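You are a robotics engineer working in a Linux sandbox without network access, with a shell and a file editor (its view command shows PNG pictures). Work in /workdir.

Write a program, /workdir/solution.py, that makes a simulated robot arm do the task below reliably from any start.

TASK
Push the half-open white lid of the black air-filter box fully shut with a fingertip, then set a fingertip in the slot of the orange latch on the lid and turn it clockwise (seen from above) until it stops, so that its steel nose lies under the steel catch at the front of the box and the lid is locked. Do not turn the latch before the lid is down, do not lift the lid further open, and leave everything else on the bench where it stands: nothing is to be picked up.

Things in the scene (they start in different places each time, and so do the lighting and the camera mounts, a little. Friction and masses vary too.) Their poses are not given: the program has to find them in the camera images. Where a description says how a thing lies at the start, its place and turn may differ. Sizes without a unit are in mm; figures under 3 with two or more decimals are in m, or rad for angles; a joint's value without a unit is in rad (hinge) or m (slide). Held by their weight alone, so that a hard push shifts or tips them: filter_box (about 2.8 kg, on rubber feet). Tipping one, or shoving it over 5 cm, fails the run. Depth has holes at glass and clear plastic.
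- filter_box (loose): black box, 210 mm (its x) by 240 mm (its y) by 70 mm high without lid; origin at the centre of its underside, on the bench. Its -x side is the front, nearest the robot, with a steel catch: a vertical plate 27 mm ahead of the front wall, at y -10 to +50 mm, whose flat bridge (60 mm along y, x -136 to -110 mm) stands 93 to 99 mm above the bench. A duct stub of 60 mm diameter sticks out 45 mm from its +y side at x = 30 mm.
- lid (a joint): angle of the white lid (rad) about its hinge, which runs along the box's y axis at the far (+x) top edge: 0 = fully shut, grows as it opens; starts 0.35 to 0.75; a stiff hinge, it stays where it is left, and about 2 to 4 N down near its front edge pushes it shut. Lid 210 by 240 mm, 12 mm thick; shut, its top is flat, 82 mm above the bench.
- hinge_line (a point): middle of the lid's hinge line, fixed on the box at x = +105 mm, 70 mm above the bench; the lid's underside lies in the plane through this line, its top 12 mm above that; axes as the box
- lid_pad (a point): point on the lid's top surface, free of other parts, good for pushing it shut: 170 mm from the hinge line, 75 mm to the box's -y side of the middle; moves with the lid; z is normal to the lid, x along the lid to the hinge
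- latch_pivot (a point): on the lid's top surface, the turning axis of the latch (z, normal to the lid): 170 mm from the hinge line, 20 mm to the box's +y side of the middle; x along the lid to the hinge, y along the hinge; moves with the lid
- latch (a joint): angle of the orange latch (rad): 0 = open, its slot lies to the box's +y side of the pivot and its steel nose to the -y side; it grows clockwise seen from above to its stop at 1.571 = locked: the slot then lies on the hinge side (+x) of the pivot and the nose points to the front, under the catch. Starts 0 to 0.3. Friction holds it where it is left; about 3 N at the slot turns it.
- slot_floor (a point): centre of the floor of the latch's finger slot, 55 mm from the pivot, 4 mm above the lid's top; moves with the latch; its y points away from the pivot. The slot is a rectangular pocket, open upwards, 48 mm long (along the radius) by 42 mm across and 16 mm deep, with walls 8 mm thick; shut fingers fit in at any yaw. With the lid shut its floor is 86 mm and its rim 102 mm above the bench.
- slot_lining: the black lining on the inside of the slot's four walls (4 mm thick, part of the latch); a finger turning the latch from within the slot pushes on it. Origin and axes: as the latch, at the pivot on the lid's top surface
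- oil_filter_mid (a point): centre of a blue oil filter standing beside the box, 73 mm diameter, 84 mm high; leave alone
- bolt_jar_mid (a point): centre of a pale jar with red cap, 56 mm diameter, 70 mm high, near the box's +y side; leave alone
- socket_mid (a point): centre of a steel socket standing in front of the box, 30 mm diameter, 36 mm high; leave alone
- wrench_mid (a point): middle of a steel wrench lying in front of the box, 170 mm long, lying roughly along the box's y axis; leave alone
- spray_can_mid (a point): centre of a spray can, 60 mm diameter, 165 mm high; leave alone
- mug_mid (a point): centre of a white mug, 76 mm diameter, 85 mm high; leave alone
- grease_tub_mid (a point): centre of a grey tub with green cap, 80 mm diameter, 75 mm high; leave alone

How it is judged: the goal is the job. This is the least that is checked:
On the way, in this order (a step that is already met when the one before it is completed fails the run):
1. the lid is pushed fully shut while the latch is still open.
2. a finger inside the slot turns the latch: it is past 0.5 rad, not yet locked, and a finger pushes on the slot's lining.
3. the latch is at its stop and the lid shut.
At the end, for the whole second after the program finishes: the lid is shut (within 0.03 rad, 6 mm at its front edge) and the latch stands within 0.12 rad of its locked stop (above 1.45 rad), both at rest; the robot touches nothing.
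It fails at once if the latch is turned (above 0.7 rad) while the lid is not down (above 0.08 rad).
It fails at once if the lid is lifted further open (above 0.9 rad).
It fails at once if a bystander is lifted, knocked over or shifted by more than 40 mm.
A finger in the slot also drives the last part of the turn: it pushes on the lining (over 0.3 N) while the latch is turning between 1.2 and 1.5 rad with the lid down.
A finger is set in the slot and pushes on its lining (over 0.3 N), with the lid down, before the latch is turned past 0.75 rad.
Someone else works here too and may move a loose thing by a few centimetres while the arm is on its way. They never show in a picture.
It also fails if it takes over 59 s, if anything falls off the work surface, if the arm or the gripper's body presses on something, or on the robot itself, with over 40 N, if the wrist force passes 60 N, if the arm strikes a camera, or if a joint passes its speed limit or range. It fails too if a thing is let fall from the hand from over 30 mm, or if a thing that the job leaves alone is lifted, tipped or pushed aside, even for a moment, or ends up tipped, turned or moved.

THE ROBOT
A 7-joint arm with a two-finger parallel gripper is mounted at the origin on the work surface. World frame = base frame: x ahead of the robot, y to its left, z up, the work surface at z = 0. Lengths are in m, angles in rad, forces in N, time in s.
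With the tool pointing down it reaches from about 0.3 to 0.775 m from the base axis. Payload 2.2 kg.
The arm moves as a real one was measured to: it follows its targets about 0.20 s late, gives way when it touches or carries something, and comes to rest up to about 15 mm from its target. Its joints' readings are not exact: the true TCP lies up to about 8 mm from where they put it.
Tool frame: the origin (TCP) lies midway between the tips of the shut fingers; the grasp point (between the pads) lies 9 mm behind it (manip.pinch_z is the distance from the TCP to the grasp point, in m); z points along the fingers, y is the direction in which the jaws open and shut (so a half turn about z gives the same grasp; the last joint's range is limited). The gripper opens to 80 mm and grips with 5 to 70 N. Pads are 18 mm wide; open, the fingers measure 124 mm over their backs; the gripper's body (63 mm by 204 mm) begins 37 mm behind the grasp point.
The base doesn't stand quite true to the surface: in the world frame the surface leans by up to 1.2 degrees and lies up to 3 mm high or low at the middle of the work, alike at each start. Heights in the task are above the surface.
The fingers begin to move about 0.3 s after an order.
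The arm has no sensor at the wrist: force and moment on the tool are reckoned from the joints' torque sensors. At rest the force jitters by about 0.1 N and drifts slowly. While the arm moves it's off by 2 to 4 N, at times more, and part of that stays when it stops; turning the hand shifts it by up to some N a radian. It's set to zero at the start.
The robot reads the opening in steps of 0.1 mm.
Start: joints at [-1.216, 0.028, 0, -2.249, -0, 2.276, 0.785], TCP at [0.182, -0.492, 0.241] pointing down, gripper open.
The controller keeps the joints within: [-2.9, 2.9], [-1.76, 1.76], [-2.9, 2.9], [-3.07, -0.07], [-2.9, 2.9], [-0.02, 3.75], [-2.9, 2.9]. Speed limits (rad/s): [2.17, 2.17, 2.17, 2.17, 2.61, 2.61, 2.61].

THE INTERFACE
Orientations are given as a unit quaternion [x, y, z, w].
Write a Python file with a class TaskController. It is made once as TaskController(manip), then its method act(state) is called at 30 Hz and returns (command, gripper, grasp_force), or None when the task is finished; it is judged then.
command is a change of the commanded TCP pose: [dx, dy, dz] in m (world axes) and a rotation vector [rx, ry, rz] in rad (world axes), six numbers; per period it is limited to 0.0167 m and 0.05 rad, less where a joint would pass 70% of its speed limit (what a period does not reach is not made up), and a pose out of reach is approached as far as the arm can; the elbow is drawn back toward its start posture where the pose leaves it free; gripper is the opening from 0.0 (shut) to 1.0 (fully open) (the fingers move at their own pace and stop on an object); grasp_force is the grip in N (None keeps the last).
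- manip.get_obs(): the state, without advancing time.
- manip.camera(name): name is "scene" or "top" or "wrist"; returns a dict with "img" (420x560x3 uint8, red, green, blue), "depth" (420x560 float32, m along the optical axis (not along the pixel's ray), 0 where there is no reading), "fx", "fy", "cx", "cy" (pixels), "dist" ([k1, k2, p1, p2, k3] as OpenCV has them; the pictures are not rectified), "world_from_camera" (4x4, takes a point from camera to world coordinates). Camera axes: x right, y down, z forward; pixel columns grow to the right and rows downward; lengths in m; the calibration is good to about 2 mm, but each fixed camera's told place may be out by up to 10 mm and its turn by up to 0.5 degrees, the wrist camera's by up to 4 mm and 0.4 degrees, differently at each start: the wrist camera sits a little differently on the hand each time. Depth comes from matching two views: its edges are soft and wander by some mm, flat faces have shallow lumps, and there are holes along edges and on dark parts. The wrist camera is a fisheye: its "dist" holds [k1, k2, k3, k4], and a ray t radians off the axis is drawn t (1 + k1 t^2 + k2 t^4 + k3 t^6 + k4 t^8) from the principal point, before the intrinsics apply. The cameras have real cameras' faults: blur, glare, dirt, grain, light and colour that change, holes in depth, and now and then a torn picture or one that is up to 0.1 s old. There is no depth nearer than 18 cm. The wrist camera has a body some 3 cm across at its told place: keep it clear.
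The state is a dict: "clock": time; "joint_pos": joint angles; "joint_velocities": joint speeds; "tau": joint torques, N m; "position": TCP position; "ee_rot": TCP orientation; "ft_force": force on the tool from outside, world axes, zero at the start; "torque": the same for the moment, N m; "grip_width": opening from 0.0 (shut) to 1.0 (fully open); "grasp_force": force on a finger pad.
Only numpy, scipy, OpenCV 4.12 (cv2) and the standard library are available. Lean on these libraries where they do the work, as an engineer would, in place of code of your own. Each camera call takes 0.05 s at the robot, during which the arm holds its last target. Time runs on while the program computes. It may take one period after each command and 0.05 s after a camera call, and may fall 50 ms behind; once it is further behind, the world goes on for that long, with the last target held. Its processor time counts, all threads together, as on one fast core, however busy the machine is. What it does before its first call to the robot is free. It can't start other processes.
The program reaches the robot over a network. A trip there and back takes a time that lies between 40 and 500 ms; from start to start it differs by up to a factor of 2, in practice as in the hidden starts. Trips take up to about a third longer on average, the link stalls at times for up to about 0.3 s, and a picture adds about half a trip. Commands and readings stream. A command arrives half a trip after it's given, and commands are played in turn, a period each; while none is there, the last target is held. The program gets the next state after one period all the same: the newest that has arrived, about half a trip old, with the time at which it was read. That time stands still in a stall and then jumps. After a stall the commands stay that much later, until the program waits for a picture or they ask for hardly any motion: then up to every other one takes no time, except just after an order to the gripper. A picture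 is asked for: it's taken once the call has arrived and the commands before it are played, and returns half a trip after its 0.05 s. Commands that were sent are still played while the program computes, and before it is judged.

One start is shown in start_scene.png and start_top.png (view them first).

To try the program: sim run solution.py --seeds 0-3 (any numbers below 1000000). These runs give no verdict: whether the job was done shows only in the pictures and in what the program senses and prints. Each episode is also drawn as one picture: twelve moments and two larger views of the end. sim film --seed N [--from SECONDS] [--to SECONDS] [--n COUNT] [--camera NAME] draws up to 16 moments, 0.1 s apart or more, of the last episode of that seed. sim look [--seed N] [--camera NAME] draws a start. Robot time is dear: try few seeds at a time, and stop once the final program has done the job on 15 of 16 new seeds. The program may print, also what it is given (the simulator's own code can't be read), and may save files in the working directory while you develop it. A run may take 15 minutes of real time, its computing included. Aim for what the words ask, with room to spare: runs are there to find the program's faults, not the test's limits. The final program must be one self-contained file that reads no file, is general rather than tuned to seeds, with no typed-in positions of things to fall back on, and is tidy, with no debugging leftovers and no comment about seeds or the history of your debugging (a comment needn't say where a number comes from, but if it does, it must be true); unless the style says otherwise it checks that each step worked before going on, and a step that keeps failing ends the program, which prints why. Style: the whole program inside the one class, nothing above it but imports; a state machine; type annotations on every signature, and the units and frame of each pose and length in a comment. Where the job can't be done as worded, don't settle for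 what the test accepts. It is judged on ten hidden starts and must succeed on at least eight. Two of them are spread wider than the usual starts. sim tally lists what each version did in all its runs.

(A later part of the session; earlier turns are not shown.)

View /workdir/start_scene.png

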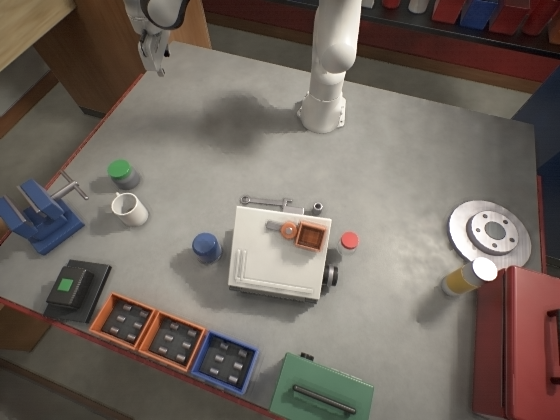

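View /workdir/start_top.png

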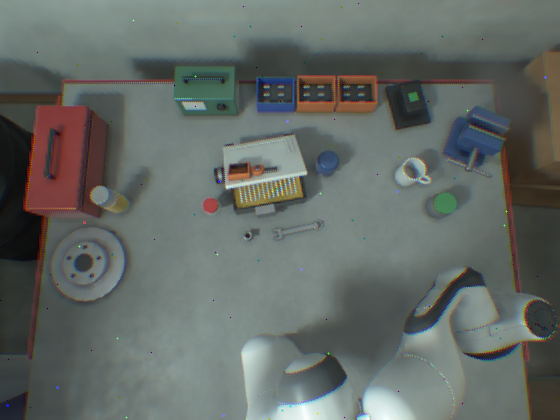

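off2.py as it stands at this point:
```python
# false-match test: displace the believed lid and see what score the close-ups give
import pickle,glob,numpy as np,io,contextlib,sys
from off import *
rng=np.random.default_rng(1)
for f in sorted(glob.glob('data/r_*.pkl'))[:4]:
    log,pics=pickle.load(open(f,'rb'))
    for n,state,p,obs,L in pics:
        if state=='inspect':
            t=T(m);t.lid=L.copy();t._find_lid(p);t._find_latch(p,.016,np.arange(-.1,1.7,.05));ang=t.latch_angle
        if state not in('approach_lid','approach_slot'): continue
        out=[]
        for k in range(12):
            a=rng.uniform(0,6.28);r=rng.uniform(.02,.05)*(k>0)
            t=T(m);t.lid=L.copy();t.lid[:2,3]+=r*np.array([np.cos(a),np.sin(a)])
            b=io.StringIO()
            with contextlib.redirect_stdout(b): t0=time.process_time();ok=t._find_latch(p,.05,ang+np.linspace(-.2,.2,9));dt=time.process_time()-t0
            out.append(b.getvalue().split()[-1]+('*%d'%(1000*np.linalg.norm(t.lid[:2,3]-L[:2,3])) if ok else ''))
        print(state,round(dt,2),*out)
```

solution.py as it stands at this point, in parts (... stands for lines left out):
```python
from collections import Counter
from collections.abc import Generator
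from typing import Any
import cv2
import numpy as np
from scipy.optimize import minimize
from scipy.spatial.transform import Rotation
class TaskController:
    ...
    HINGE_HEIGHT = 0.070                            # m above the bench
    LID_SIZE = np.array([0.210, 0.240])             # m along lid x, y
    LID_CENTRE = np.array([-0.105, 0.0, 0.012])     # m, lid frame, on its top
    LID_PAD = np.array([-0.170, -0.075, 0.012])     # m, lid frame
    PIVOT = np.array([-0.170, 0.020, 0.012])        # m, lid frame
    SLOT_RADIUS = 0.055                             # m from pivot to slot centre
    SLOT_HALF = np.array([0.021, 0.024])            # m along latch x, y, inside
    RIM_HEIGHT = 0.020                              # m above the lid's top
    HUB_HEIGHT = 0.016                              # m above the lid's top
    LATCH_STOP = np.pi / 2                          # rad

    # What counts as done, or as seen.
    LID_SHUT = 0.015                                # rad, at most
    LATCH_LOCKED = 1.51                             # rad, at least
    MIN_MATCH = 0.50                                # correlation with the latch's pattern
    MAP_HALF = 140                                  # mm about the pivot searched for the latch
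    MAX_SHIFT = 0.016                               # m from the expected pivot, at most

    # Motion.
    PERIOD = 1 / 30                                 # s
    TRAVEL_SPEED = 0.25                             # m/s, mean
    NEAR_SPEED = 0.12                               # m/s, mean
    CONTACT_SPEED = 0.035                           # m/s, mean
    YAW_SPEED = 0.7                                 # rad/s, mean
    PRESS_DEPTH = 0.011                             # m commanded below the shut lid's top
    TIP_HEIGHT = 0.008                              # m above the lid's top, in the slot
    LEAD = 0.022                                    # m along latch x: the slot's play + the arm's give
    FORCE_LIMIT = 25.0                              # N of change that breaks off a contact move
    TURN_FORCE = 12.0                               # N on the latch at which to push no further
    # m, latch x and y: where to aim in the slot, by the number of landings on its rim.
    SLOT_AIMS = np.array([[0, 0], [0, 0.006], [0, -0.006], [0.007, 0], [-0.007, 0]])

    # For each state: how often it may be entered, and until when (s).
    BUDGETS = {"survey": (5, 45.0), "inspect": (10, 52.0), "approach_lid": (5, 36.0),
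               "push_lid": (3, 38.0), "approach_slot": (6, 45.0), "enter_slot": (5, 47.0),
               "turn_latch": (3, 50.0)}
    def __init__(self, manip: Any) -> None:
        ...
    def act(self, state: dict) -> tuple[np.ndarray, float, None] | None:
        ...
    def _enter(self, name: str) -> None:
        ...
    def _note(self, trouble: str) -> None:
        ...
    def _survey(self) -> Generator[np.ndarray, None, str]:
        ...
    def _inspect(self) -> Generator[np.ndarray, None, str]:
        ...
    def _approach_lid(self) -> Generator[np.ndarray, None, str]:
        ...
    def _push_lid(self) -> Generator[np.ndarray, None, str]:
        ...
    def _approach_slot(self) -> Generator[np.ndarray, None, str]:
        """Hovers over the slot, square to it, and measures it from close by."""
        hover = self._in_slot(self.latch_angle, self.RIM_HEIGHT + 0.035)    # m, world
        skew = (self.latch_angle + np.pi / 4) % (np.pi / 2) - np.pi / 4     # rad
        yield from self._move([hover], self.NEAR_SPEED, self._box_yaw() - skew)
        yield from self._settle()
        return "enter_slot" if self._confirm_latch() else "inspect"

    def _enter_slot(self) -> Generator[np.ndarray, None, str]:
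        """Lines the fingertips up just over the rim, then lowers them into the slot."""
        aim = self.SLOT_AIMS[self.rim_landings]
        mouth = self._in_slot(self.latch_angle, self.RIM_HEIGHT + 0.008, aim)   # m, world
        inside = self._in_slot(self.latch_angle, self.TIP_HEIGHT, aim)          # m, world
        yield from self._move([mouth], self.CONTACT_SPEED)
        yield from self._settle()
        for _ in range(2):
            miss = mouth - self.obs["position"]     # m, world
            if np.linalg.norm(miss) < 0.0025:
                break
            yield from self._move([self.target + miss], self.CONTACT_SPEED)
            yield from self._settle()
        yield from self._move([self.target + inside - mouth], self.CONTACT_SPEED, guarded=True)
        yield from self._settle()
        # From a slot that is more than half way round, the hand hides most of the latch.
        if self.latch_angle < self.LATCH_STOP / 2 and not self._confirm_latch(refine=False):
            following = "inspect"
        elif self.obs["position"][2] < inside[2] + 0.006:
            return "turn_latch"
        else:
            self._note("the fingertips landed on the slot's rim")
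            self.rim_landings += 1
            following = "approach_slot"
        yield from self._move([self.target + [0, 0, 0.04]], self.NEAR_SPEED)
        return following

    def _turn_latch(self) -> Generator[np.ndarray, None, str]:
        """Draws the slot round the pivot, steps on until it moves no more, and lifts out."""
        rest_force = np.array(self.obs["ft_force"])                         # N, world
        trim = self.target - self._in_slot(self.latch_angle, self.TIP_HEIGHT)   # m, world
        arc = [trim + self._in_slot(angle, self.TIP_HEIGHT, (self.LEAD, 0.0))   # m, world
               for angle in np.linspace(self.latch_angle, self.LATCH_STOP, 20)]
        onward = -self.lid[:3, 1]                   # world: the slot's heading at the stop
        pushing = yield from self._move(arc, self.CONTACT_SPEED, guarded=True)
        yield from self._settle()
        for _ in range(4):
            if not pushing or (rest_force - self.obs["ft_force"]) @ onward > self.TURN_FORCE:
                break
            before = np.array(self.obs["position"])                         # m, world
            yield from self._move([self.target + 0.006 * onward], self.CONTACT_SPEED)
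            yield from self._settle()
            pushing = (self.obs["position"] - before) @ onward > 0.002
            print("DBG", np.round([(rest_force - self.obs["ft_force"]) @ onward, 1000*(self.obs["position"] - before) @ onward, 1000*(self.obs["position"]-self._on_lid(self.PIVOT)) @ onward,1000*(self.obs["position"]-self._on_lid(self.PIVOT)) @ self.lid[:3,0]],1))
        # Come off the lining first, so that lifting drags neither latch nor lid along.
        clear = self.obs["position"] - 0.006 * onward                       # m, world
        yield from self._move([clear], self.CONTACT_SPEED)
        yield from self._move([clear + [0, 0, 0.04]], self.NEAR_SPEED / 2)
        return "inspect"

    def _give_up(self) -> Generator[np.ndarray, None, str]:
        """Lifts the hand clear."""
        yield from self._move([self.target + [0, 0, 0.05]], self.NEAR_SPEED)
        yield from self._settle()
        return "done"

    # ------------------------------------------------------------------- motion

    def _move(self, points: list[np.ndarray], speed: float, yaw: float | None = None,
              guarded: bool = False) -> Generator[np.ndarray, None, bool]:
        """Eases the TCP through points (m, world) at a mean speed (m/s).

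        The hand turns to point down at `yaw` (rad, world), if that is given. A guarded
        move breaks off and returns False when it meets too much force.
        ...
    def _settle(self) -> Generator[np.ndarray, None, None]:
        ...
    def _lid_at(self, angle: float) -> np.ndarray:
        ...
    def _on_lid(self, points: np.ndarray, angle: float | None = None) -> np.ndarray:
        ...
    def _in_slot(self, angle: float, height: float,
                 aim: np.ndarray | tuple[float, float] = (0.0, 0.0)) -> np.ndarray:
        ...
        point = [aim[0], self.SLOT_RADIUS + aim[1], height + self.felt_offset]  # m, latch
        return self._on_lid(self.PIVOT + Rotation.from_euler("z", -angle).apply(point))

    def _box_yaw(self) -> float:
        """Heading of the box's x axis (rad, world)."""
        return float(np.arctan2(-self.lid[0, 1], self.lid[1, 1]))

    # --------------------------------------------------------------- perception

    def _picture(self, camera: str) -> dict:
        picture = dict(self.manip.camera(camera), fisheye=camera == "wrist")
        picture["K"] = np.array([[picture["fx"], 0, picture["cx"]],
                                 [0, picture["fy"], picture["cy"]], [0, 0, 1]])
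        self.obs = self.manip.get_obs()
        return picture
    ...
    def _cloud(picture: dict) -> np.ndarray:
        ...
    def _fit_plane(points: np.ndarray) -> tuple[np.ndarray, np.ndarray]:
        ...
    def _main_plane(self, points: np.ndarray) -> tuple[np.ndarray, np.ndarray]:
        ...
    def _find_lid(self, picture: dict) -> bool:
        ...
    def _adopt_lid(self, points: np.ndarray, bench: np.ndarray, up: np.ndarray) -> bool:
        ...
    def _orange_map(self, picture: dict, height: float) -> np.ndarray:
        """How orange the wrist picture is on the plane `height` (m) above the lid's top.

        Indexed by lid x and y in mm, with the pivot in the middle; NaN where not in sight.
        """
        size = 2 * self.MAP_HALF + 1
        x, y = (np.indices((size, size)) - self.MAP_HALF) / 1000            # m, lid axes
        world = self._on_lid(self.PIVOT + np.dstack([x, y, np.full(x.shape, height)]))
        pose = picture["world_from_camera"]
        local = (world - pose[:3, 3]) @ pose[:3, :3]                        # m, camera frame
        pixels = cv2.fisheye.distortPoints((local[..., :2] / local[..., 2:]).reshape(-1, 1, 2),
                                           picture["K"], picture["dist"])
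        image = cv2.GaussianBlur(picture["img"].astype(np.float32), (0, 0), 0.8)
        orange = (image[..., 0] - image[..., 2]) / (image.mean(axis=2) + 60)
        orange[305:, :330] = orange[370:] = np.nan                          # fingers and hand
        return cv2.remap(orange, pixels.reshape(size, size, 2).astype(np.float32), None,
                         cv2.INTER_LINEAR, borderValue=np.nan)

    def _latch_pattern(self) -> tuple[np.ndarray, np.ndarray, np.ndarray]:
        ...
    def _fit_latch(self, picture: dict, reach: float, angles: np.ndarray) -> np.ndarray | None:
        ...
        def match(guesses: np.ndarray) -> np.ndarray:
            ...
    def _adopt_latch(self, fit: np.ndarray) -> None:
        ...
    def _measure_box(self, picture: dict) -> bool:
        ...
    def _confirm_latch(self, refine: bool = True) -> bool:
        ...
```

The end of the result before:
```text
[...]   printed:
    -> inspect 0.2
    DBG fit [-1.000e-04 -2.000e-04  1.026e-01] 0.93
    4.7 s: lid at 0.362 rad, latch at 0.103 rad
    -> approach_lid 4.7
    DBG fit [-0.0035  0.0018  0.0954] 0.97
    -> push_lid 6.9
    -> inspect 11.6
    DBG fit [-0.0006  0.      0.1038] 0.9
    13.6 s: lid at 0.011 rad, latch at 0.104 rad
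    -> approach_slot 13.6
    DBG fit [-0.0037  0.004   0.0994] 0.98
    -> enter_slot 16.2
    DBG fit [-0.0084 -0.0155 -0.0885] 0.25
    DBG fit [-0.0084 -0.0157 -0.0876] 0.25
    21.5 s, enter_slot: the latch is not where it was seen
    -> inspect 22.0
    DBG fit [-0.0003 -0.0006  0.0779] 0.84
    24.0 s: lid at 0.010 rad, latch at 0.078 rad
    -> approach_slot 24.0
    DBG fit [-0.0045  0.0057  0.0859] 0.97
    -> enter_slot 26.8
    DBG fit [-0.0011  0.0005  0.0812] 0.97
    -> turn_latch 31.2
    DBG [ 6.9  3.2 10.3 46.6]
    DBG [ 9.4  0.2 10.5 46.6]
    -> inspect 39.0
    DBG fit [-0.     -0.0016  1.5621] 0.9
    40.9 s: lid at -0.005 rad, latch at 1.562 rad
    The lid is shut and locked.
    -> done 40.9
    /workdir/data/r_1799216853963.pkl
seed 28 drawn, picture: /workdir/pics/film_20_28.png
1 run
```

```bash
cd /workdir; cat > v7.py <<'E'
import pickle,glob,sys,numpy as np,cv2,io,contextlib
from solution import TaskController as T
np.set_printoptions(precision=1,suppress=True,linewidth=200)
fs=sorted(glob.glob('data/r_*.pkl'))[-int(sys.argv[1]):]
for j,f in enumerate(fs):
    log,pics=pickle.load(open(f,'rb'));M=[]
    for n,state,p,obs,L in pics:
        if state=='inspect':
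            t=T(None);t.lid=L.copy()
            with contextlib.redirect_stdout(io.StringIO()): ok=t._measure_box(p)
            if ok: M.append((t._on_lid(np.array([-.105,0,0]),0),t._box_yaw()))
    print(f,'box moved (mm, deg): first->last',((M[-1][0]-M[0][0])*1000)[:2],round(np.degrees(M[-1][1]-M[0][1]),1),' over last turn',((M[-1][0]-M[-2][0])*1000)[:2],round(np.degrees(M[-1][1]-M[-2][1]),1))
    if str(j) in sys.argv[2:]:
      for i,(st,p,s,L) in enumerate(log):
        if i%6==0 and s in('turn_latch',):
            f_=lambda q:((q-L[:3,3])@L[:3,:3]-[-.17,.02,.012])*1000
            print(s[:4],'%.2f'%st['clock'],f_(p),f_(st['position']),st['ft_force']@L[:3,:3])
E
python v7.py 13 10
```

View /workdir/pics/film_19_14.png

```text
data/r_1799215895686.pkl box moved (mm, deg): first->last [-0.4  1.3] 0.4  over last turn [0.6 0.3] 0.1
data/r_1799215897229.pkl box moved (mm, deg): first->last [-0.3  0.8] 0.4  over last turn [ 0.1 -0.2] 0.1
data/r_1799215907476.pkl box moved (mm, deg): first->last [-0.8 -0.4] -0.4  over last turn [-0.2 -0.4] 0.1
data/r_1799215909982.pkl box moved (mm, deg): first->last [-1.   0.1] -0.3  over last turn [-0.2  0.1] 0.2
data/r_1799216250944.pkl box moved (mm, deg): first->last [-0.8  0.4] 0.2  over last turn [ 0.1 -0.4] 0.1
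data/r_1799216253642.pkl box moved (mm, deg): first->last [-0.4  0.5] 0.2  over last turn [0.5 0.4] 0.3
data/r_1799216256135.pkl box moved (mm, deg): first->last [-0.9  0.9] -0.1  over last turn [0.3 0.4] 0.1
data/r_1799216256535.pkl box moved (mm, deg): first->last [0. 1.] 0.4  over last turn [0.6 0.5] 0.4
data/r_1799216348064.pkl box moved (mm, deg): first->last [-0.8  2.2] 0.2  over last turn [-0.1  0.2] -0.1
data/r_1799216351553.pkl box moved (mm, deg): first->last [-1.1  1.1] 0.1  over last turn [-0.4  0.4] 0.0
data/r_1799216607359.pkl box moved (mm, deg): first->last [ -2.  -13.1] 0.4  over last turn [ -1.3 -15.1] 0.2
turn 26.07 [ 3.  54.9 10. ] [ 0.1 54.  10.2] [ 0.5 -1.7  0.7]
turn 26.27 [ 5.7 54.8 10. ] [ 0.1 54.  10.2] [ 0.5 -1.8  0.6]
turn 26.48 [10.6 54.6 10. ] [ 0.2 53.7 10.2] [ 0.5 -1.8  0.6]
turn 26.68 [17.1 54.3 10. ] [ 0.3 53.4 10.2] [ 0.7 -1.5  0.4]
turn 26.88 [25.  53.7 10. ] [ 2.  52.8 11. ] [-0.4 -1.7 -0. ]
turn 27.08 [32.9 49.2 10. ] [ 7.4 52.8 12. ] [-1.  -2.4 -0.5]
turn 27.27 [40.6 43.1 10. ] [14.2 53.  12. ] [-0.7 -1.8 -0. ]
turn 27.45 [47.4 35.5 10. ] [18.5 51.7 11.7] [-5.  -1.4  1.6]
turn 27.68 [52.9 26.6 10. ] [23.8 47.9 11.5] [-5.2 -1.5  1.8]
turn 27.87 [56.7 17.1 10. ] [29.4 42.4 11.3] [-4.7 -1.6  2.4]
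turn 27.93 [58.7  7.6 10. ] [31.4 40.  11.2] [-5.1 -0.8  2.1]
turn 28.28 [59.2 -1.2 10. ] [38.7 26.  10.9] [-5.8 -0.   3.9]
turn 28.45 [58.5 -9.  10. ] [40.2 22.4 10.7] [-6.1  1.9  3.4]
turn 28.68 [ 57.2 -15.1  10. ] [42.7 15.8 10.3] [-5.4  3.3  2.1]
turn 28.88 [ 55.9 -19.4  10. ] [44.3  8.2 10. ] [-6.6  3.3  1.7]
turn 29.07 [ 55.1 -21.7  10. ] [45.   1.8  9.7] [-6.5  3.3  1. ]
turn 29.27 [ 55. -22.  10.] [45.8 -3.1  9.6] [-5.7  3.   1.3]
turn 29.45 [ 55. -22.  10.] [46.3 -6.4  9.6] [-5.3  2.9  1.3]
turn 29.68 [ 55. -22.  10.] [46.6 -8.8  9.6] [-5.3  3.   1.4]
turn 29.88 [ 55.  -22.1  10. ] [46.7 -9.1  9.6] [-5.3  2.9  1.3]
turn 30.08 [ 55.  -25.3  10. ] [46.7 -9.1  9.6] [-5.4  2.8  1.3]
turn 30.27 [ 55. -28.  10.] [46.7 -9.2  9.6] [-5.   2.9  1.3]
turn 30.48 [ 55. -28.  10.] [ 47.  -11.4   9.6] [-5.8  6.8  1.8]
turn 30.68 [ 55. -28.  10.] [ 47.  -11.4   9.6] [-5.3  5.5  1.8]
turn 30.85 [ 55. -28.  10.] [ 47.  -11.4   9.6] [-5.5  5.5  2. ]
turn 31.08 [ 55.  -28.4  10. ] [ 47.  -11.4   9.6] [-5.5  5.6  1.9]
turn 31.28 [ 55. -32.  10.] [ 47.  -11.4   9.6] [-5.4  5.6  1.8]
turn 31.48 [ 55. -34.  10.] [ 47.  -11.5   9.6] [-5.8  6.6  1.8]
turn 31.64 [ 55. -34.  10.] [ 47.  -11.7   9.6] [-6.3  8.1  2.2]
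turn 31.87 [ 55. -34.  10.] [ 47.3 -13.4   9.5] [-1.7  8.1  1.2]
turn 32.08 [ 55. -34.  10.] [ 47.4 -14.3   9.5] [-1.1  8.2  0.7]
turn 32.27 [ 55.  -34.8  10. ] [ 47.4 -14.2   9.5] [-1.1  8.   0.7]
turn 32.43 [ 55.  -38.6  10. ] [ 47.4 -14.2   9.5] [-1.1  7.9  0.7]
turn 32.68 [ 55. -40.  10.] [ 47.4 -14.4   9.5] [-1.8  9.3  1. ]
turn 32.88 [ 55. -40.  10.] [ 47.7 -16.9   9.5] [-1.5  8.   1.2]
turn 33.04 [ 55. -40.  10.] [ 48.1 -19.9   9.5] [-1.5  7.4  1.4]
turn 33.28 [ 55. -40.  10.] [ 48.2 -20.6   9.5] [-1.6  7.2  1.2]
turn 33.48 [ 55. -42.  10.] [ 48.2 -20.6   9.5] [-1.6  7.2  1.3]
turn 33.68 [ 55.  -45.6  10. ] [ 48.2 -20.6   9.5] [-1.6  7.3  1.2]
turn 33.88 [ 55. -46.  10.] [ 48.3 -20.8   9.5] [-1.7  7.8  1.4]
turn 34.08 [ 55. -46.  10.] [ 48.7 -24.    9.5] [-1.1  7.1  1.8]
turn 34.23 [ 55. -46.  10.] [ 48.9 -26.2   9.5] [-1.2  6.8  2. ]
turn 34.48 [ 55. -46.  10.] [ 49.  -26.5   9.5] [-0.9  6.6  2.1]
turn 34.67 [ 54.  -41.7   9.9] [ 49.  -26.5   9.5] [-0.9  6.5  2. ]
turn 34.88 [ 51.8 -32.4   9.7] [ 49.  -26.4   9.5] [-0.9  6.   2.1]
turn 35.06 [ 49.7 -23.6   9.5] [ 48.9 -26.2   9.5] [-0.7  3.4  2.3]
turn 35.28 [ 49.  -20.5   9.7] [ 48.9 -25.8   9.5] [-0.4 -1.1  2.5]
turn 35.46 [ 49.1 -20.5  19.8] [ 48.8 -25.2   9.5] [-0.2 -3.3  2.1]
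turn 35.68 [ 49.4 -20.6  36.5] [ 48.6 -23.6   9.5] [ 0.5 -3.4  2.1]
turn 35.86 [ 49.6 -20.6  48.4] [ 49.4 -23.1  11.3] [ 0.3 -3.6  1.5]
data/r_1799216704081.pkl box moved (mm, deg): first->last [ -2.9 -26.9] 0.4  over last turn [ -2.  -27.1] 0.7
data/r_1799216853963.pkl box moved (mm, deg): first->last [-0.4 -1. ] -0.2  over last turn [-0.2  0.4] -0.2
```

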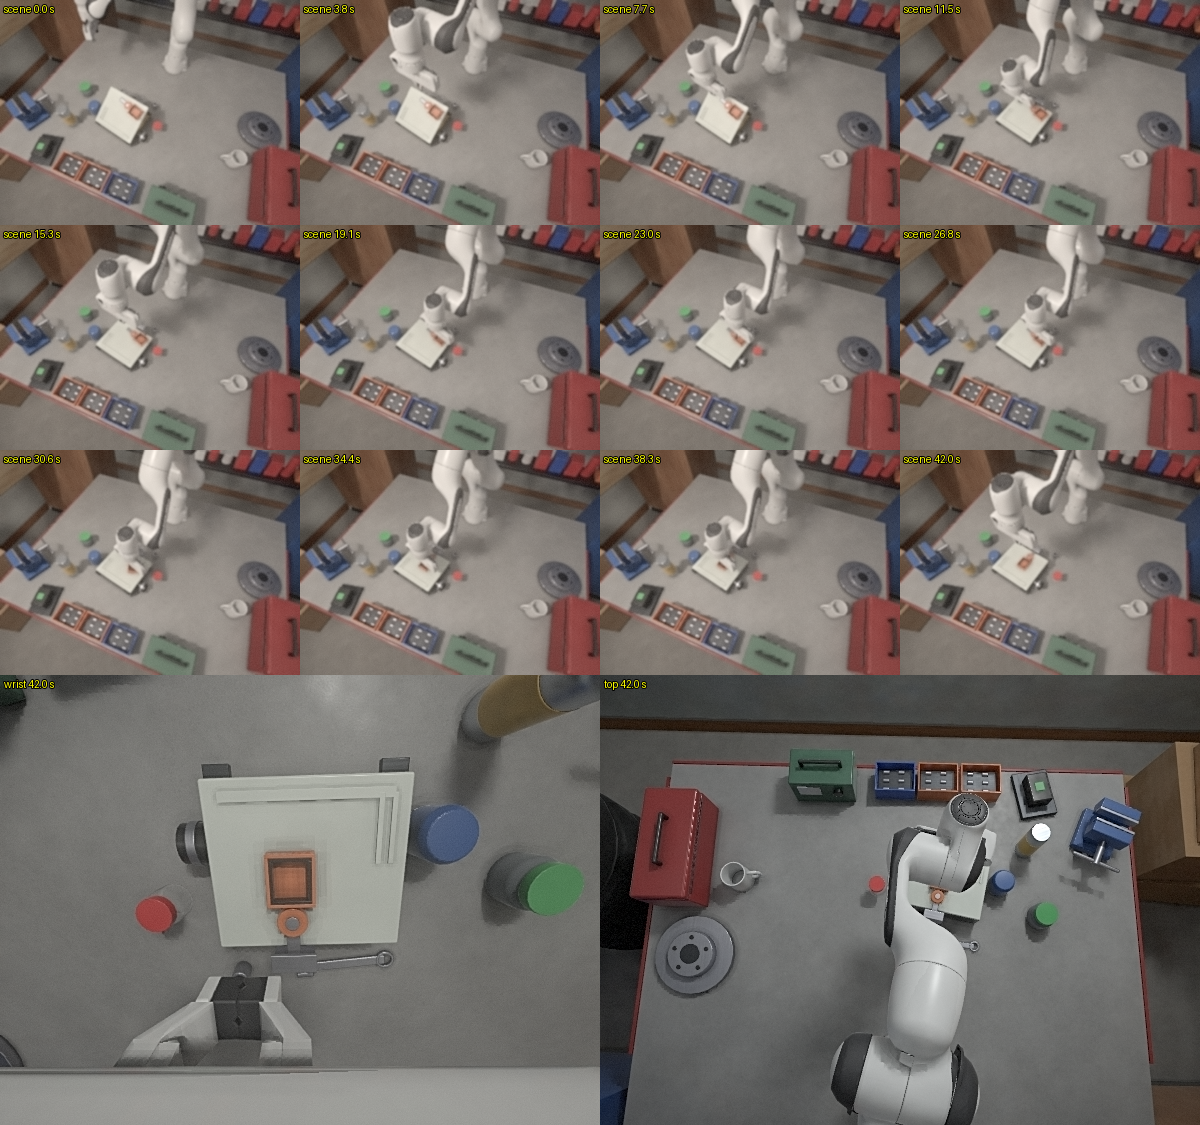

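```bash
cd /workdir; python - <<'E'
s=open('solution.py').read()
def rep(a,b):
    global s
    assert s.count(a)==1,a
    s=s.replace(a,b)
a=s.index("    def _turn_latch(");b=s.index("    def _give_up(")
s=s[:a]+'''    def _turn_latch(self) -> Generator[np.ndarray, None, str]:
        """Draws the slot round the pivot, eases it onto its stop, and lifts out.

        The hand turns with the latch, so that the fingers do not rub along the lining. The
        stop is found by sight: the box slides under little more force than turns the latch.
        """
        aim = self.SLOT_AIMS[self.rim_landings]                             # m, latch
        trim = self.target - self._in_slot(self.latch_angle, self.TIP_HEIGHT, aim)  # m, world
        lead = aim + [self.SLOT_PLAY + self.ARM_GIVE, 0]                    # m, latch
        arc = [trim + self._in_slot(angle, self.TIP_HEIGHT, lead)           # m, world
               for angle in np.linspace(self.latch_angle, self.LATCH_STOP, 20)]
        onward = -self.lid[:3, 1]                   # world: the slot's heading at the stop
        yield from self._move(arc[:1], self.CONTACT_SPEED)
        if (yield from self._move(arc, self.CONTACT_SPEED, self._slot_yaw(self.LATCH_STOP),
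                                  guarded=True)):
            yield from self._settle()
            angle = self._angle_while_turning()
            for _ in range(3):
                step = max(self.LATCH_STOP - angle, 0) * self.SLOT_RADIUS + 0.003   # m
                yield from self._move([self.target + min(step, 0.010) * onward],
                                      self.CONTACT_SPEED)
                yield from self._settle()
                before, angle = angle, self._angle_while_turning()
                if angle > self.LATCH_STOP - 0.02 or self.LATCH_LOCKED < angle < before + 0.01:
                    break
        # Come off the lining first, so that lifting drags neither latch nor lid along.
        clear = self.obs["position"] - 0.008 * onward                       # m, world
        yield from self._move([clear], self.CONTACT_SPEED)
        yield from self._move([clear + [0, 0, 0.04]], self.NEAR_SPEED / 2)
        return "inspect"

'''+s[b:]
rep("""    TURN_FORCE = 12.0                               # N on the latch at which to push no further
""","")
rep("""    LEAD = 0.022                                    # m along latch x: the slot's play + the arm's give
""","""    SLOT_PLAY = 0.012                               # m along latch x from centred fingers to lining
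    ARM_GIVE = 0.006                                # m that the arm yields to the latch's friction
    WRIST_LIMIT = 2.8                               # rad, last joint, short of its range
""")
rep("""        skew = (self.latch_angle + np.pi / 4) % (np.pi / 2) - np.pi / 4     # rad
        yield from self._move([hover], self.NEAR_SPEED, self._box_yaw() - skew)
""","""        yield from self._move([hover], self.NEAR_SPEED, self._slot_yaw(self.latch_angle))
""")
rep("""        # From a slot that is more than half way round, the hand hides most of the latch.
        if self.latch_angle < self.LATCH_STOP / 2 and not self._confirm_latch(refine=False):
""","""        # The hand hides the latch where the wrist cannot turn square to it.
        square = self._slot_yaw(self.latch_angle) < self._box_yaw() - self.latch_angle + 0.1
        if square and not self._confirm_latch(refine=False):
""")
rep("""    # --------------------------------------------------------------- perception
""","""    def _slot_yaw(self, angle: float) -> float:
        \"\"\"Hand yaw (rad, world) square to the latch at `angle` (rad), as far as the wrist turns.\"\"\"
        x_axis = Rotation.from_quat(self.obs["ee_rot"]).apply([1, 0, 0])    # world
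        lowest = np.arctan2(x_axis[1], x_axis[0]) - (self.WRIST_LIMIT - self.obs["joint_pos"][6])
        return max(self._box_yaw() - angle, float(lowest))

    # --------------------------------------------------------------- perception
""")
s+='''
    def _angle_while_turning(self) -> float:
        """The latch's angle (rad) near its stop, with the fingers pushing on the lining.

        The fingers' travel stands in for a picture that fails, and overrules one that
        would have them push on for much further than the latch can go.
        """
        fit = self._fit_latch(self._picture("wrist"), self.MAX_SHIFT, np.arange(1.1, 1.7, 0.05))
        x, y, _ = (self.obs["position"] - self._on_lid(self.PIVOT)) @ self.lid[:3, :3]  # m, lid
        travelled = float(np.arctan2(x, y) - np.arctan2(self.SLOT_PLAY, self.SLOT_RADIUS))
        print("DBG turning", round(travelled, 3), np.round([x*1000, y*1000], 1), self.obs["joint_pos"][6].round(2))
        return travelled if fit is None else max(float(fit[2]), travelled - 0.12)
'''
rep("LID_SHUT = 0.015 ","LID_SHUT = 0.008 ")
open('solution.py','w').write(s)
E
(cat solution.py wrap.txt; echo EXTRA=False) > dev.py; sim run dev.py --seeds 10,14,19,9 | grep -v -- '->'; python v7.py 4 0 1
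```

```text
seed 10: ran (32.64 s, 0.53 s of it while the program computed)
  peaks (forces smoothed over 0.04 s; joint_speed as a share of its limit): {'wrist_N': 11.34, 'joint_speed': 0.4}
  printed:
    DBG fit [-0.0046 -0.0002  0.0407] 0.92
    4.0 s: lid at 0.550 rad, latch at 0.041 rad
    DBG fit [-0.0024  0.0008  0.0311] 0.97
    DBG fit [-0.0019 -0.0007  0.0334] 0.86
    14.8 s: lid at -0.005 rad, latch at 0.033 rad
    DBG fit [-0.0016  0.0045  0.0305] 0.96
    DBG fit [-0.0007  0.0003  0.027 ] 0.96
    DBG fit [ 0.     -0.0052  1.6377] 0.58
    DBG turning 1.579 [ 55.9 -12.7] 2.41
    DBG fit [ 0.0024 -0.008   1.5977] 0.61
    DBG turning 1.615 [ 55.7 -14.7] 2.43
    DBG fit [-1.0000e-03 -4.0000e-04  1.5471e+00] 0.92
    31.2 s: lid at -0.005 rad, latch at 1.547 rad
    The lid is shut and locked.
    /workdir/data/r_1799217040845.pkl
seed 14: ran (32.77 s, 0.64 s of it while the program computed)
  peaks (forces smoothed over 0.04 s; joint_speed as a share of its limit): {'wrist_N': 7.8, 'joint_speed': 0.39}
  printed:
    DBG fit [-0.0043 -0.0005  0.1695] 0.93
    3.9 s: lid at 0.603 rad, latch at 0.170 rad
    DBG fit [-0.0022 -0.0002  0.1646] 0.94
    DBG fit [-0.0002 -0.0005  0.1616] 0.87
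    14.3 s: lid at -0.005 rad, latch at 0.162 rad
    DBG fit [-0.0019  0.0046  0.1558] 0.98
    DBG fit [-0.0009  0.001   0.1514] 0.98
    DBG fit [-8.0000e-04 -6.8000e-03  1.5851e+00] 0.4
    DBG turning 1.581 [ 52.8 -12.1] 2.24
    DBG fit [-1.3000e-03 -8.1000e-03  1.5783e+00] 0.38
    DBG turning 1.591 [ 52.9 -12.7] 2.25
    DBG fit [-5.000e-04 -5.000e-04  1.571e+00] 0.91
    31.3 s: lid at -0.005 rad, latch at 1.571 rad
    The lid is shut and locked.
    /workdir/data/r_1799217038646.pkl
seed 19: ran (32.07 s, 0.59 s of it while the program computed)
  peaks (forces smoothed over 0.04 s; joint_speed as a share of its limit): {'wrist_N': 11.77, 'joint_speed': 0.41}
  printed:
    DBG fit [-0.0003 -0.0003  0.2197] 0.93
    5.0 s: lid at 0.469 rad, latch at 0.220 rad
    DBG fit [-0.003   0.0005  0.2104] 0.95
    DBG fit [-1.000e-03 -2.000e-04  2.157e-01] 0.88
    14.6 s: lid at -0.005 rad, latch at 0.216 rad
    DBG fit [-0.0034  0.0034  0.2163] 0.98
    DBG fit [-0.0015  0.0007  0.2215] 0.97
    DBG fit [ 5.0000e-04 -9.4000e-03  1.4141e+00] 0.57
    DBG turning 1.489 [54.  -7.2] 2.59
    DBG fit [ 0.0047 -0.014   1.4477] 0.3
    DBG turning 1.617 [ 51.6 -13.8] 2.59
    DBG fit [-6.0000e-04 -7.0000e-04  1.5561e+00] 0.93
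    30.6 s: lid at -0.004 rad, latch at 1.556 rad
    The lid is shut and locked.
    /workdir/data/r_1799217046479.pkl
seed 9: ran (32.87 s, 0.67 s of it while the program computed)
  peaks (forces smoothed over 0.04 s; joint_speed as a share of its limit): {'wrist_N': 7.19, 'joint_speed': 0.4}
  printed:
    DBG fit [-0.0037 -0.0006  0.2736] 0.91
    4.3 s: lid at 0.633 rad, latch at 0.274 rad
    DBG fit [-0.0022 -0.0006  0.2674] 0.87
    DBG fit [-2.000e-04 -4.000e-04  2.748e-01] 0.83
    14.9 s: lid at -0.005 rad, latch at 0.275 rad
    DBG fit [-0.0013  0.0056  0.271 ] 0.94
    DBG fit [-0.      0.0011  0.2606] 0.95
    DBG fit [-0.0045 -0.007   1.573 ] 0.52
    DBG turning 1.564 [ 50.2 -10.6] 1.79
    DBG fit [-0.0037 -0.007   1.5821] 0.52
    DBG turning 1.574 [ 50.2 -11.1] 1.8
    DBG fit [-3.0000e-04 -5.0000e-04  1.5711e+00] 0.91
    31.4 s: lid at -0.005 rad, latch at 1.571 rad
    The lid is shut and locked.
    /workdir/data/r_1799217041039.pkl
seed 9 drawn, picture: /workdir/pics/film_24_9.png
seed 10 drawn, picture: /workdir/pics/film_24_10.png
seed 14 drawn, picture: /workdir/pics/film_24_14.png
seed 19 drawn, picture: /workdir/pics/film_24_19.png
4 run
data/r_1799217038646.pkl box moved (mm, deg): first->last [-0.3  0.4] -0.2  over last turn [0.6 0.2] 0.1
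turn 20.31 [ 8.7 54.3  7.1] [ 6.3 54.2  7.3] [ 0.  -0.1 -0.6]
turn 21.15 [15.8 53.2  7.1] [ 6.3 54.1  7.3] [-0.1  0.1 -0.4]
turn 21.35 [24.7 51.8  7.1] [ 6.4 54.   7.3] [ 0.1  0.2 -0.5]
turn 21.54 [26.7 51.3  7.1] [ 8.7 53.1  8.2] [-0.6 -0.3 -0.7]
turn 21.75 [29.5 49.8  7.1] [17.2 52.   9.4] [ 0.5  1.  -0.4]
turn 21.96 [34.3 46.6  7.1] [21.  51.3  8.3] [-1.8  1.7  2. ]
turn 22.17 [40.3 41.5  7.1] [22.1 50.8  8.3] [-2.3  1.9  0.3]
turn 22.37 [46.4 34.6  7.1] [26.5 48.5  8.2] [-1.2  2.5  1. ]
turn 22.57 [51.7 26.   7.1] [32.3 44.5  8.1] [-1.7  3.6 -0.2]
turn 22.77 [55.5 16.4  7.1] [38.9 38.4  7.9] [-0.4  5.   0.2]
turn 22.97 [57.5  6.6  7.1] [44.8 30.8  7.7] [-1.3  4.7  0.2]
turn 23.16 [57.8 -2.5  7.1] [49.3 22.5  7.6] [-0.5  4.4  1. ]
turn 23.36 [ 57.  -10.    7.1] [52.3 13.5  7.4] [-0.1  4.8 -0.1]
turn 23.54 [ 55.8 -15.2   7.1] [53.6  5.7  7.3] [0.4 5.1 0.1]
turn 23.75 [ 55.1 -17.8   7.1] [53.8 -2.1  7.3] [ 0.5  4.7 -1. ]
turn 23.96 [ 55.  -18.    7.1] [53.4 -7.8  7.2] [-1.4  3.6 -0.8]
turn 24.14 [ 55.  -18.    7.1] [ 53.  -10.6   7.2] [-1.3  4.6 -0.1]
turn 24.37 [ 55.  -18.    7.1] [ 52.8 -11.5   7.1] [-2.2  4.6  0.2]
turn 24.55 [ 55.  -18.    7.1] [ 52.7 -12.1   7. ] [-1.7  4.4  1.3]
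turn 25.14 [ 55.  -19.3   7.1] [ 52.8 -12.1   6.6] [-1.2  4.2  1.5]
turn 25.32 [ 55.  -20.9   7.1] [ 52.8 -12.1   6.6] [-1.2  4.2  1.4]
turn 25.52 [ 55.  -21.    7.1] [ 52.8 -12.4   6.4] [-1.9  4.6  1.4]
turn 25.73 [ 55.  -21.    7.1] [ 52.8 -12.7   6.3] [-2.2  5.   1.9]
turn 25.93 [ 55.  -21.    7.1] [ 52.8 -12.7   6.2] [-2.3  5.   1.8]
turn 26.57 [ 54.9 -20.2   7. ] [ 52.9 -12.7   5.9] [-2.   5.   2.1]
turn 26.77 [ 53.9 -12.    6.5] [ 52.9 -12.7   5.9] [-1.9  4.9  2.1]
turn 26.98 [52.9 -4.9  6. ] [ 52.9 -12.5   5.9] [-1.   2.6  0.3]
turn 27.17 [53.  -4.7 11.7] [ 52.9 -10.9   5.8] [-0.8  0.5 -1.2]
turn 27.37 [53.2 -4.8 27.4] [52.9 -5.   5.7] [ 0.9  1.2 -1.8]
turn 27.57 [53.5 -4.9 42.2] [53.1 -3.5  6.2] [ 1.1  0.9 -2.1]
data/r_1799217040845.pkl box moved (mm, deg): first->last [-0.6  1.2] 0.3  over last turn [0.9 0.7] 0.6
turn 20.89 [ 3.3 54.9 10.1] [-0.7 54.2 10.3] [-1.3 -2.9  1.4]
turn 21.10 [12.4 54.6 10.1] [-0.7 54.2 10.3] [-1.3 -2.9  1.3]
turn 21.30 [19.5 54.4 10.1] [-0.4 53.7 10.3] [-1.4 -2.9  0.9]
turn 21.51 [20.7 54.  10.1] [ 5.7 53.2 12. ] [-1.6 -3.  -0.4]
turn 21.66 [24.2 52.5 10.1] [11.7 53.4 12.3] [-1.4 -2.9  1.1]
turn 21.90 [29.7 49.6 10.1] [15.3 52.8 10.8] [-2.7 -2.5  2.5]
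turn 22.08 [36.2 45.1 10.1] [16.4 52.6 10.9] [-3.1 -1.8  1.5]
turn 22.31 [43.  38.7 10.1] [21.8 50.6 10.8] [-3.1 -0.3  0.6]
turn 22.47 [49.  30.7 10.1] [27.1 47.9 10.7] [-1.6  1.   0.9]
turn 22.70 [53.7 21.4 10.1] [35.6 41.4 10.5] [-2.   1.6 -0.7]
turn 22.89 [56.6 11.7 10.1] [42.2 34.2 10.3] [-3.1  1.3  0.5]
turn 23.11 [57.8  2.3 10.1] [48.6 24.6 10.2] [-1.5  3.1  0.2]
turn 23.31 [57.5 -6.  10.1] [52.9 14.9 10. ] [-0.7  2.5 -1.3]
turn 23.50 [ 56.5 -12.4  10.1] [55.2  5.8  9.9] [-0.4  2.4 -0.5]
turn 23.69 [ 55.4 -16.5  10.1] [56.1 -2.   9.9] [-0.3  4.5 -0.5]
turn 23.88 [ 55.  -18.   10.1] [56.1 -7.8  9.8] [-1.3  3.9  0.6]
turn 24.09 [ 55.  -18.   10.1] [ 56.1 -10.7   9.7] [-2.1  3.8  2.1]
turn 24.30 [ 55.  -18.   10.1] [ 56.1 -11.1   9.7] [-0.7  3.8  1.4]
turn 24.48 [ 55.  -18.   10.1] [ 56.1 -11.9   9.6] [-2.1  4.2  2.4]
turn 25.02 [ 55.  -18.4  10.1] [ 55.9 -12.8   8.8] [-0.3  4.   3.5]
turn 25.23 [ 55.  -20.3  10.1] [ 55.9 -12.8   8.7] [-0.3  3.9  3.2]
turn 25.42 [ 55.  -21.   10.1] [ 55.8 -12.9   8.6] [-0.1  4.   3.3]
turn 25.64 [ 55.  -21.   10.1] [ 55.8 -13.8   8.3] [-1.1  4.4  3. ]
turn 25.84 [ 55.  -21.   10.1] [ 55.8 -14.3   8.1] [-1.1  4.3  3.1]
turn 26.02 [ 55.  -21.   10.1] [ 55.7 -14.5   7.9] [-0.9  4.3  3.2]
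turn 26.62 [ 55.2 -16.3   9.3] [ 55.7 -14.7   7.8] [-0.6  4.3  2.9]
turn 26.82 [55.6 -7.6  8. ] [ 55.7 -14.7   7.8] [-0.5  3.9  2.7]
turn 27.01 [55.7 -6.7 11.6] [ 55.5 -13.9   7.7] [-0.4  1.1  0.2]
turn 27.23 [56.  -6.8 26.4] [54.4 -7.8  7.6] [0.2 0.8 0.5]
turn 27.43 [56.2 -6.8 42.1] [54.1 -5.6  7.6] [-0.4  0.6  0.1]
data/r_1799217041039.pkl box moved (mm, deg): first->last [-0.8  1. ] 0.4  over last turn [-0.1  0.3] 0.3
data/r_1799217046479.pkl box moved (mm, deg): first->last [-1.   0.5] -0.2  over last turn [0.4 0.1] 0.0
```

```bash
cd /workdir; cat > v8.py <<'E'
import pickle,glob,sys,numpy as np,cv2
from solution import TaskController as T
fs=sorted(glob.glob('data/r_*.pkl'))[-4:];cols=[]
for f in fs:
    log,pics=pickle.load(open(f,'rb'));ims=[]
    P=[p for p in pics if p[1]=='turn_latch']
    for n,state,p,obs,L in P[:2]: ims.append(p['img'][...,::-1])
    t=T(None);t.lid=L.copy();m=t._orange_map(p,.02);im=np.dstack([np.where(np.isnan(m),60,0),*[np.nan_to_num(np.clip(m*300,0,255))]*2]).astype(np.uint8)
    ims.append(cv2.resize(im[70:280,:280],(560,420)));cols.append(np.vstack(ims))
cv2.imwrite('pics/a.png',np.hstack(cols))
E
python v8.py
```

View /workdir/pics/a.png

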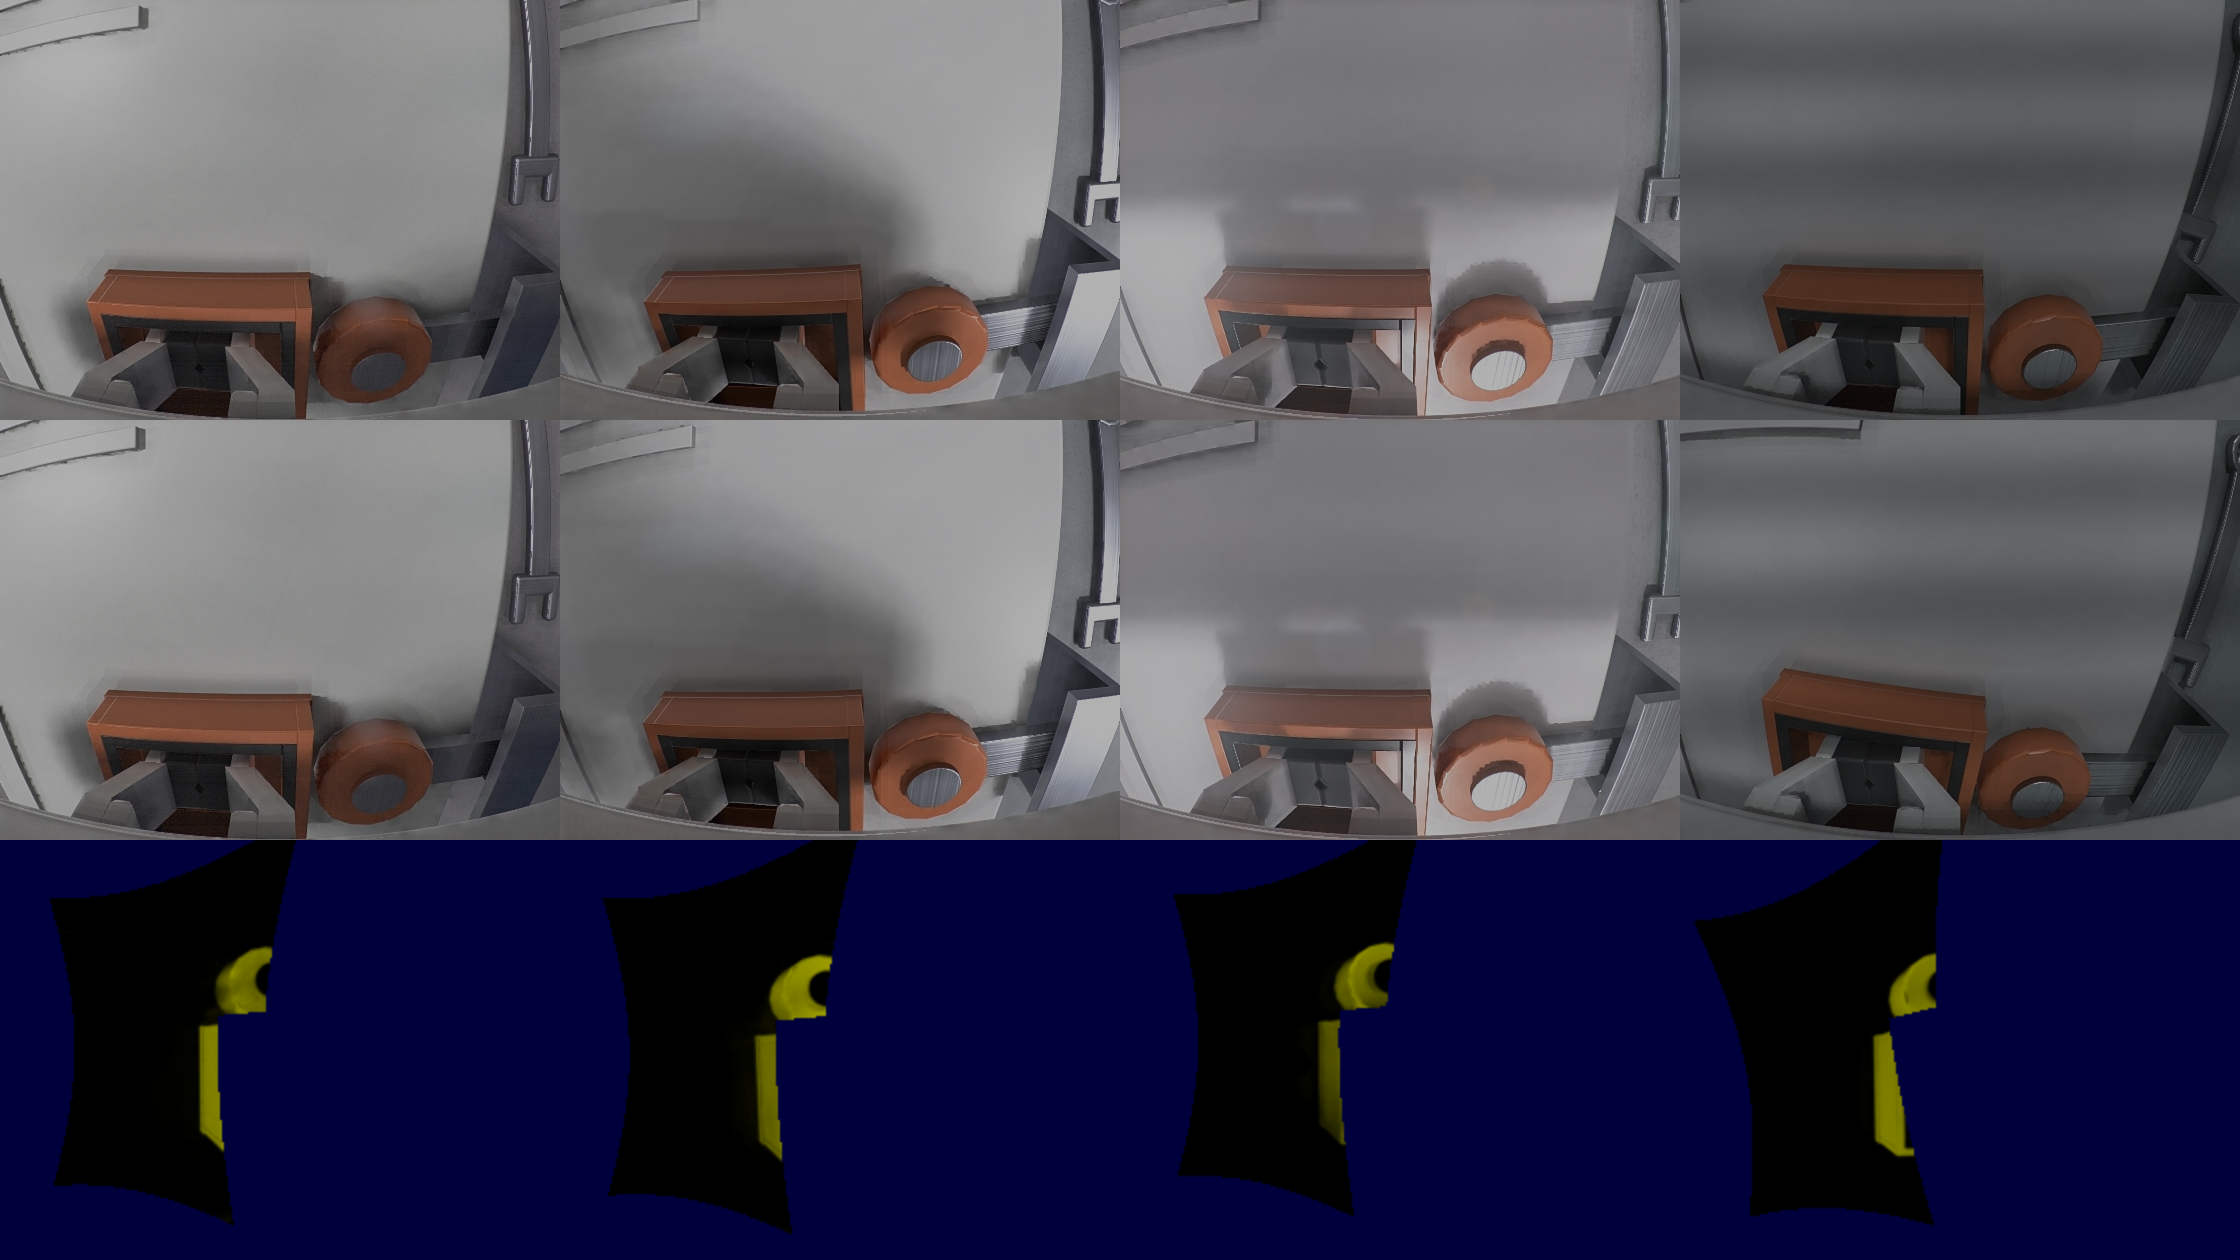

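```bash
cd /workdir; python - <<'E'
s=open('solution.py').read()
def rep(a,b):
    global s
    assert s.count(a)==1,a
    s=s.replace(a,b)
rep("""        orange[305:, :330] = orange[370:] = np.nan                          # fingers and hand
""","""        orange[cv2.fillPoly(np.zeros(orange.shape, np.uint8), [self.HAND_OUTLINE], 1) > 0] = np.nan
""")
rep("""
    # Motion.
""","""    # Pixels (column, row): the shut fingers and the hand's body in the wrist picture.
    HAND_OUTLINE = np.array([[0, 420], [0, 375], [60, 385], [140, 325], [260, 325], [305, 385],
                             [305, 405], [450, 395], [560, 370], [560, 420]], np.int32)

    # Motion.
""")
rep("PRESS_DEPTH = 0.011","PRESS_DEPTH = 0.014")
open('solution.py','w').write(s)
E
cat > off5.py <<'E'
import pickle,glob,numpy as np,io,contextlib,sys
from solution import TaskController as T
for f in sorted(glob.glob('data/r_*.pkl')):
    log,pics=pickle.load(open(f,'rb'));o=[]
    for n,state,p,obs,L in pics:
        if n!='wrist':continue
        t=T(None);t.lid=L.copy();b=io.StringIO()
        with contextlib.redirect_stdout(b):
            if state=='inspect': t._measure_box(p);ang=t.latch_angle;r=[0,0,ang]
            elif state=='turn_latch': r=t._fit_latch(p,.016,np.arange(1.1,1.7,.05))
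            else: r=t._fit_latch(p,.05,ang+np.linspace(-.2,.2,9))
        o.append(state[0]+state[-3]+':'+b.getvalue().split()[-1]+('(X)' if r is None else '(%.3f)'%r[2])+(str((r[:2]*1000).round(1)) if state=='turn_latch' and r is not None else ''))
    print(*o)
E
python off5.py; sed -i 's/t._find_lid(p);t._find_latch(p,.016,np.arange(-.1,1.7,.05))/t._measure_box(p)/; s/ok=t._find_latch(p,.05,ang+np.linspace(-.2,.2,9))/ft=t._fit_latch(p,.05,ang+np.linspace(-.2,.2,9));ok=ft is not None;ok and t._adopt_latch(ft)/' off2.py; python off2.py | grep -v DBG
```

```text
ie:0.87(0.268) al:0.89(0.262) ie:0.62(0.310) al:0.72(0.253) el:0.9(0.276) ie:0.84(1.570)
ie:0.95(0.210) al:0.96(0.216) ie:0.89(0.216) al:0.92(0.209) el:0.88(0.257) ie:0.91(1.571)
ie:0.89(0.135) al:0.92(0.136) ie:0.87(0.124) al:0.97(0.132) el:0.93(0.110) ie:0.92(1.409) al:0.93(1.382) el:0.41(X) ie:0.91(1.562)
ie:0.89(0.135) al:0.97(0.123) ie:0.76(0.139) al:0.89(0.104) el:0.94(0.141) ie:0.87(1.442) al:0.88(1.439) el:0.47(X) ie:0.87(1.537)
ie:0.91(0.111) al:0.97(0.110) ie:0.78(0.119) al:0.89(0.122) ie:0.91(1.571)
ie:0.8(0.267) al:0.91(0.249) ie:0.86(0.259) al:0.97(0.269) ie:0.9(1.570)
ie:0.86(0.198) al:0.93(0.195) ie:0.9(0.188) al:0.93(0.183) ie:0.87(1.576)
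ie:0.91(0.114) al:0.96(0.102) ie:0.86(0.106) al:0.94(0.066) ie:0.9(1.581)
ie:0.92(0.113) al:0.9(0.114) ie:0.85(0.115) al:0.97(0.119) ie:0.9(1.571)
ie:0.91(0.274) al:0.87(0.267) ie:0.83(0.275) al:0.94(0.269) ie:0.89(1.572)
ie:0.89(0.044) al:0.77(X) al:0.77(X) ie:0.91(0.044) al:0.96(0.037) ie:0.86(0.042) al:0.88(0.040) el:0.96(0.042) ie:0.92(1.566)
ie:0.93(0.170) al:0.94(0.165) ie:0.87(0.162) al:0.97(0.152) el:0.97(0.151) al:0.98(0.167) el:0.97(0.157) ie:0.92(1.571)
ie:0.93(0.101) al:0.97(0.094) ie:0.9(0.107) al:0.89(0.069) el:0.32(X) el:0.32(X) ie:0.61(0.078) al:0.9(0.078) el:0.94(0.088) ie:0.9(1.562)
ie:0.93(0.170) al:0.94(0.165) ie:0.87(0.162) al:0.98(0.154) el:0.98(0.139) tt:0.96(1.546)[-2.  -0.2] tt:0.96(1.545)[-2.  -1.1] ie:0.91(1.571)
ie:0.92(0.040) al:0.97(0.029) ie:0.86(0.033) al:0.88(0.019) el:0.96(0.029) tt:0.97(1.501)[ 2.5 -3.5] tt:0.97(1.520)[ 2.4 -4.2] ie:0.92(1.547)
ie:0.91(0.274) al:0.87(0.267) ie:0.83(0.275) al:0.94(0.269) el:0.95(0.259) tt:0.88(1.557)[-4.8 -1.3] tt:0.87(1.570)[-4.5 -1.6] ie:0.91(1.571)
ie:0.93(0.219) al:0.95(0.210) ie:0.88(0.216) al:0.96(0.214) el:0.96(0.203) tt:0.97(1.394)[ 0.5 -4.8] tt:0.97(1.555)[ 0.4 -4.1] ie:0.93(1.556)
approach_lid 0.62 0.89*1 0.65 0.93 0.66 0.87 0.87 0.85 0.93 0.69 0.7 0.88 0.58
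approach_slot 0.58 0.72*4 0.71 0.73 0.72 0.72 0.71 0.72 0.72 0.72 0.72 0.73 0.72
approach_lid 0.58 0.96*2 0.97 0.92 0.95 0.74 0.78 0.97*5 0.94 0.71 0.97 0.78 0.79
approach_slot 0.63 0.92*5 0.91 0.91 0.91 0.91 0.91 0.91 0.91 0.91 0.92 0.92 0.91
approach_lid 0.52 0.92*2 0.84 0.93 0.67 0.84 0.92 0.73 0.93 0.93 0.93 0.9 0.93
approach_slot 0.57 0.97*4 0.97 0.97 0.97 0.97 0.97 0.97 0.97 0.97 0.97 0.97 0.97
approach_slot 0.61 0.93*2 0.91 0.93 0.91 0.91 0.94 0.91 0.91 0.93 0.91 0.91 0.93
approach_lid 0.55 0.97*2 0.96 0.87 0.96 0.77 0.76 0.96 0.77 0.74 0.71 0.96 0.97
approach_slot 0.56 0.89*4 0.88 0.89 0.88 0.89 0.89 0.87 0.88 0.88 0.85 0.89 0.89
approach_slot 0.6 0.88*3 0.87 0.88 0.88 0.88 0.88 0.88 0.88 0.87 0.88 0.87 0.88
```

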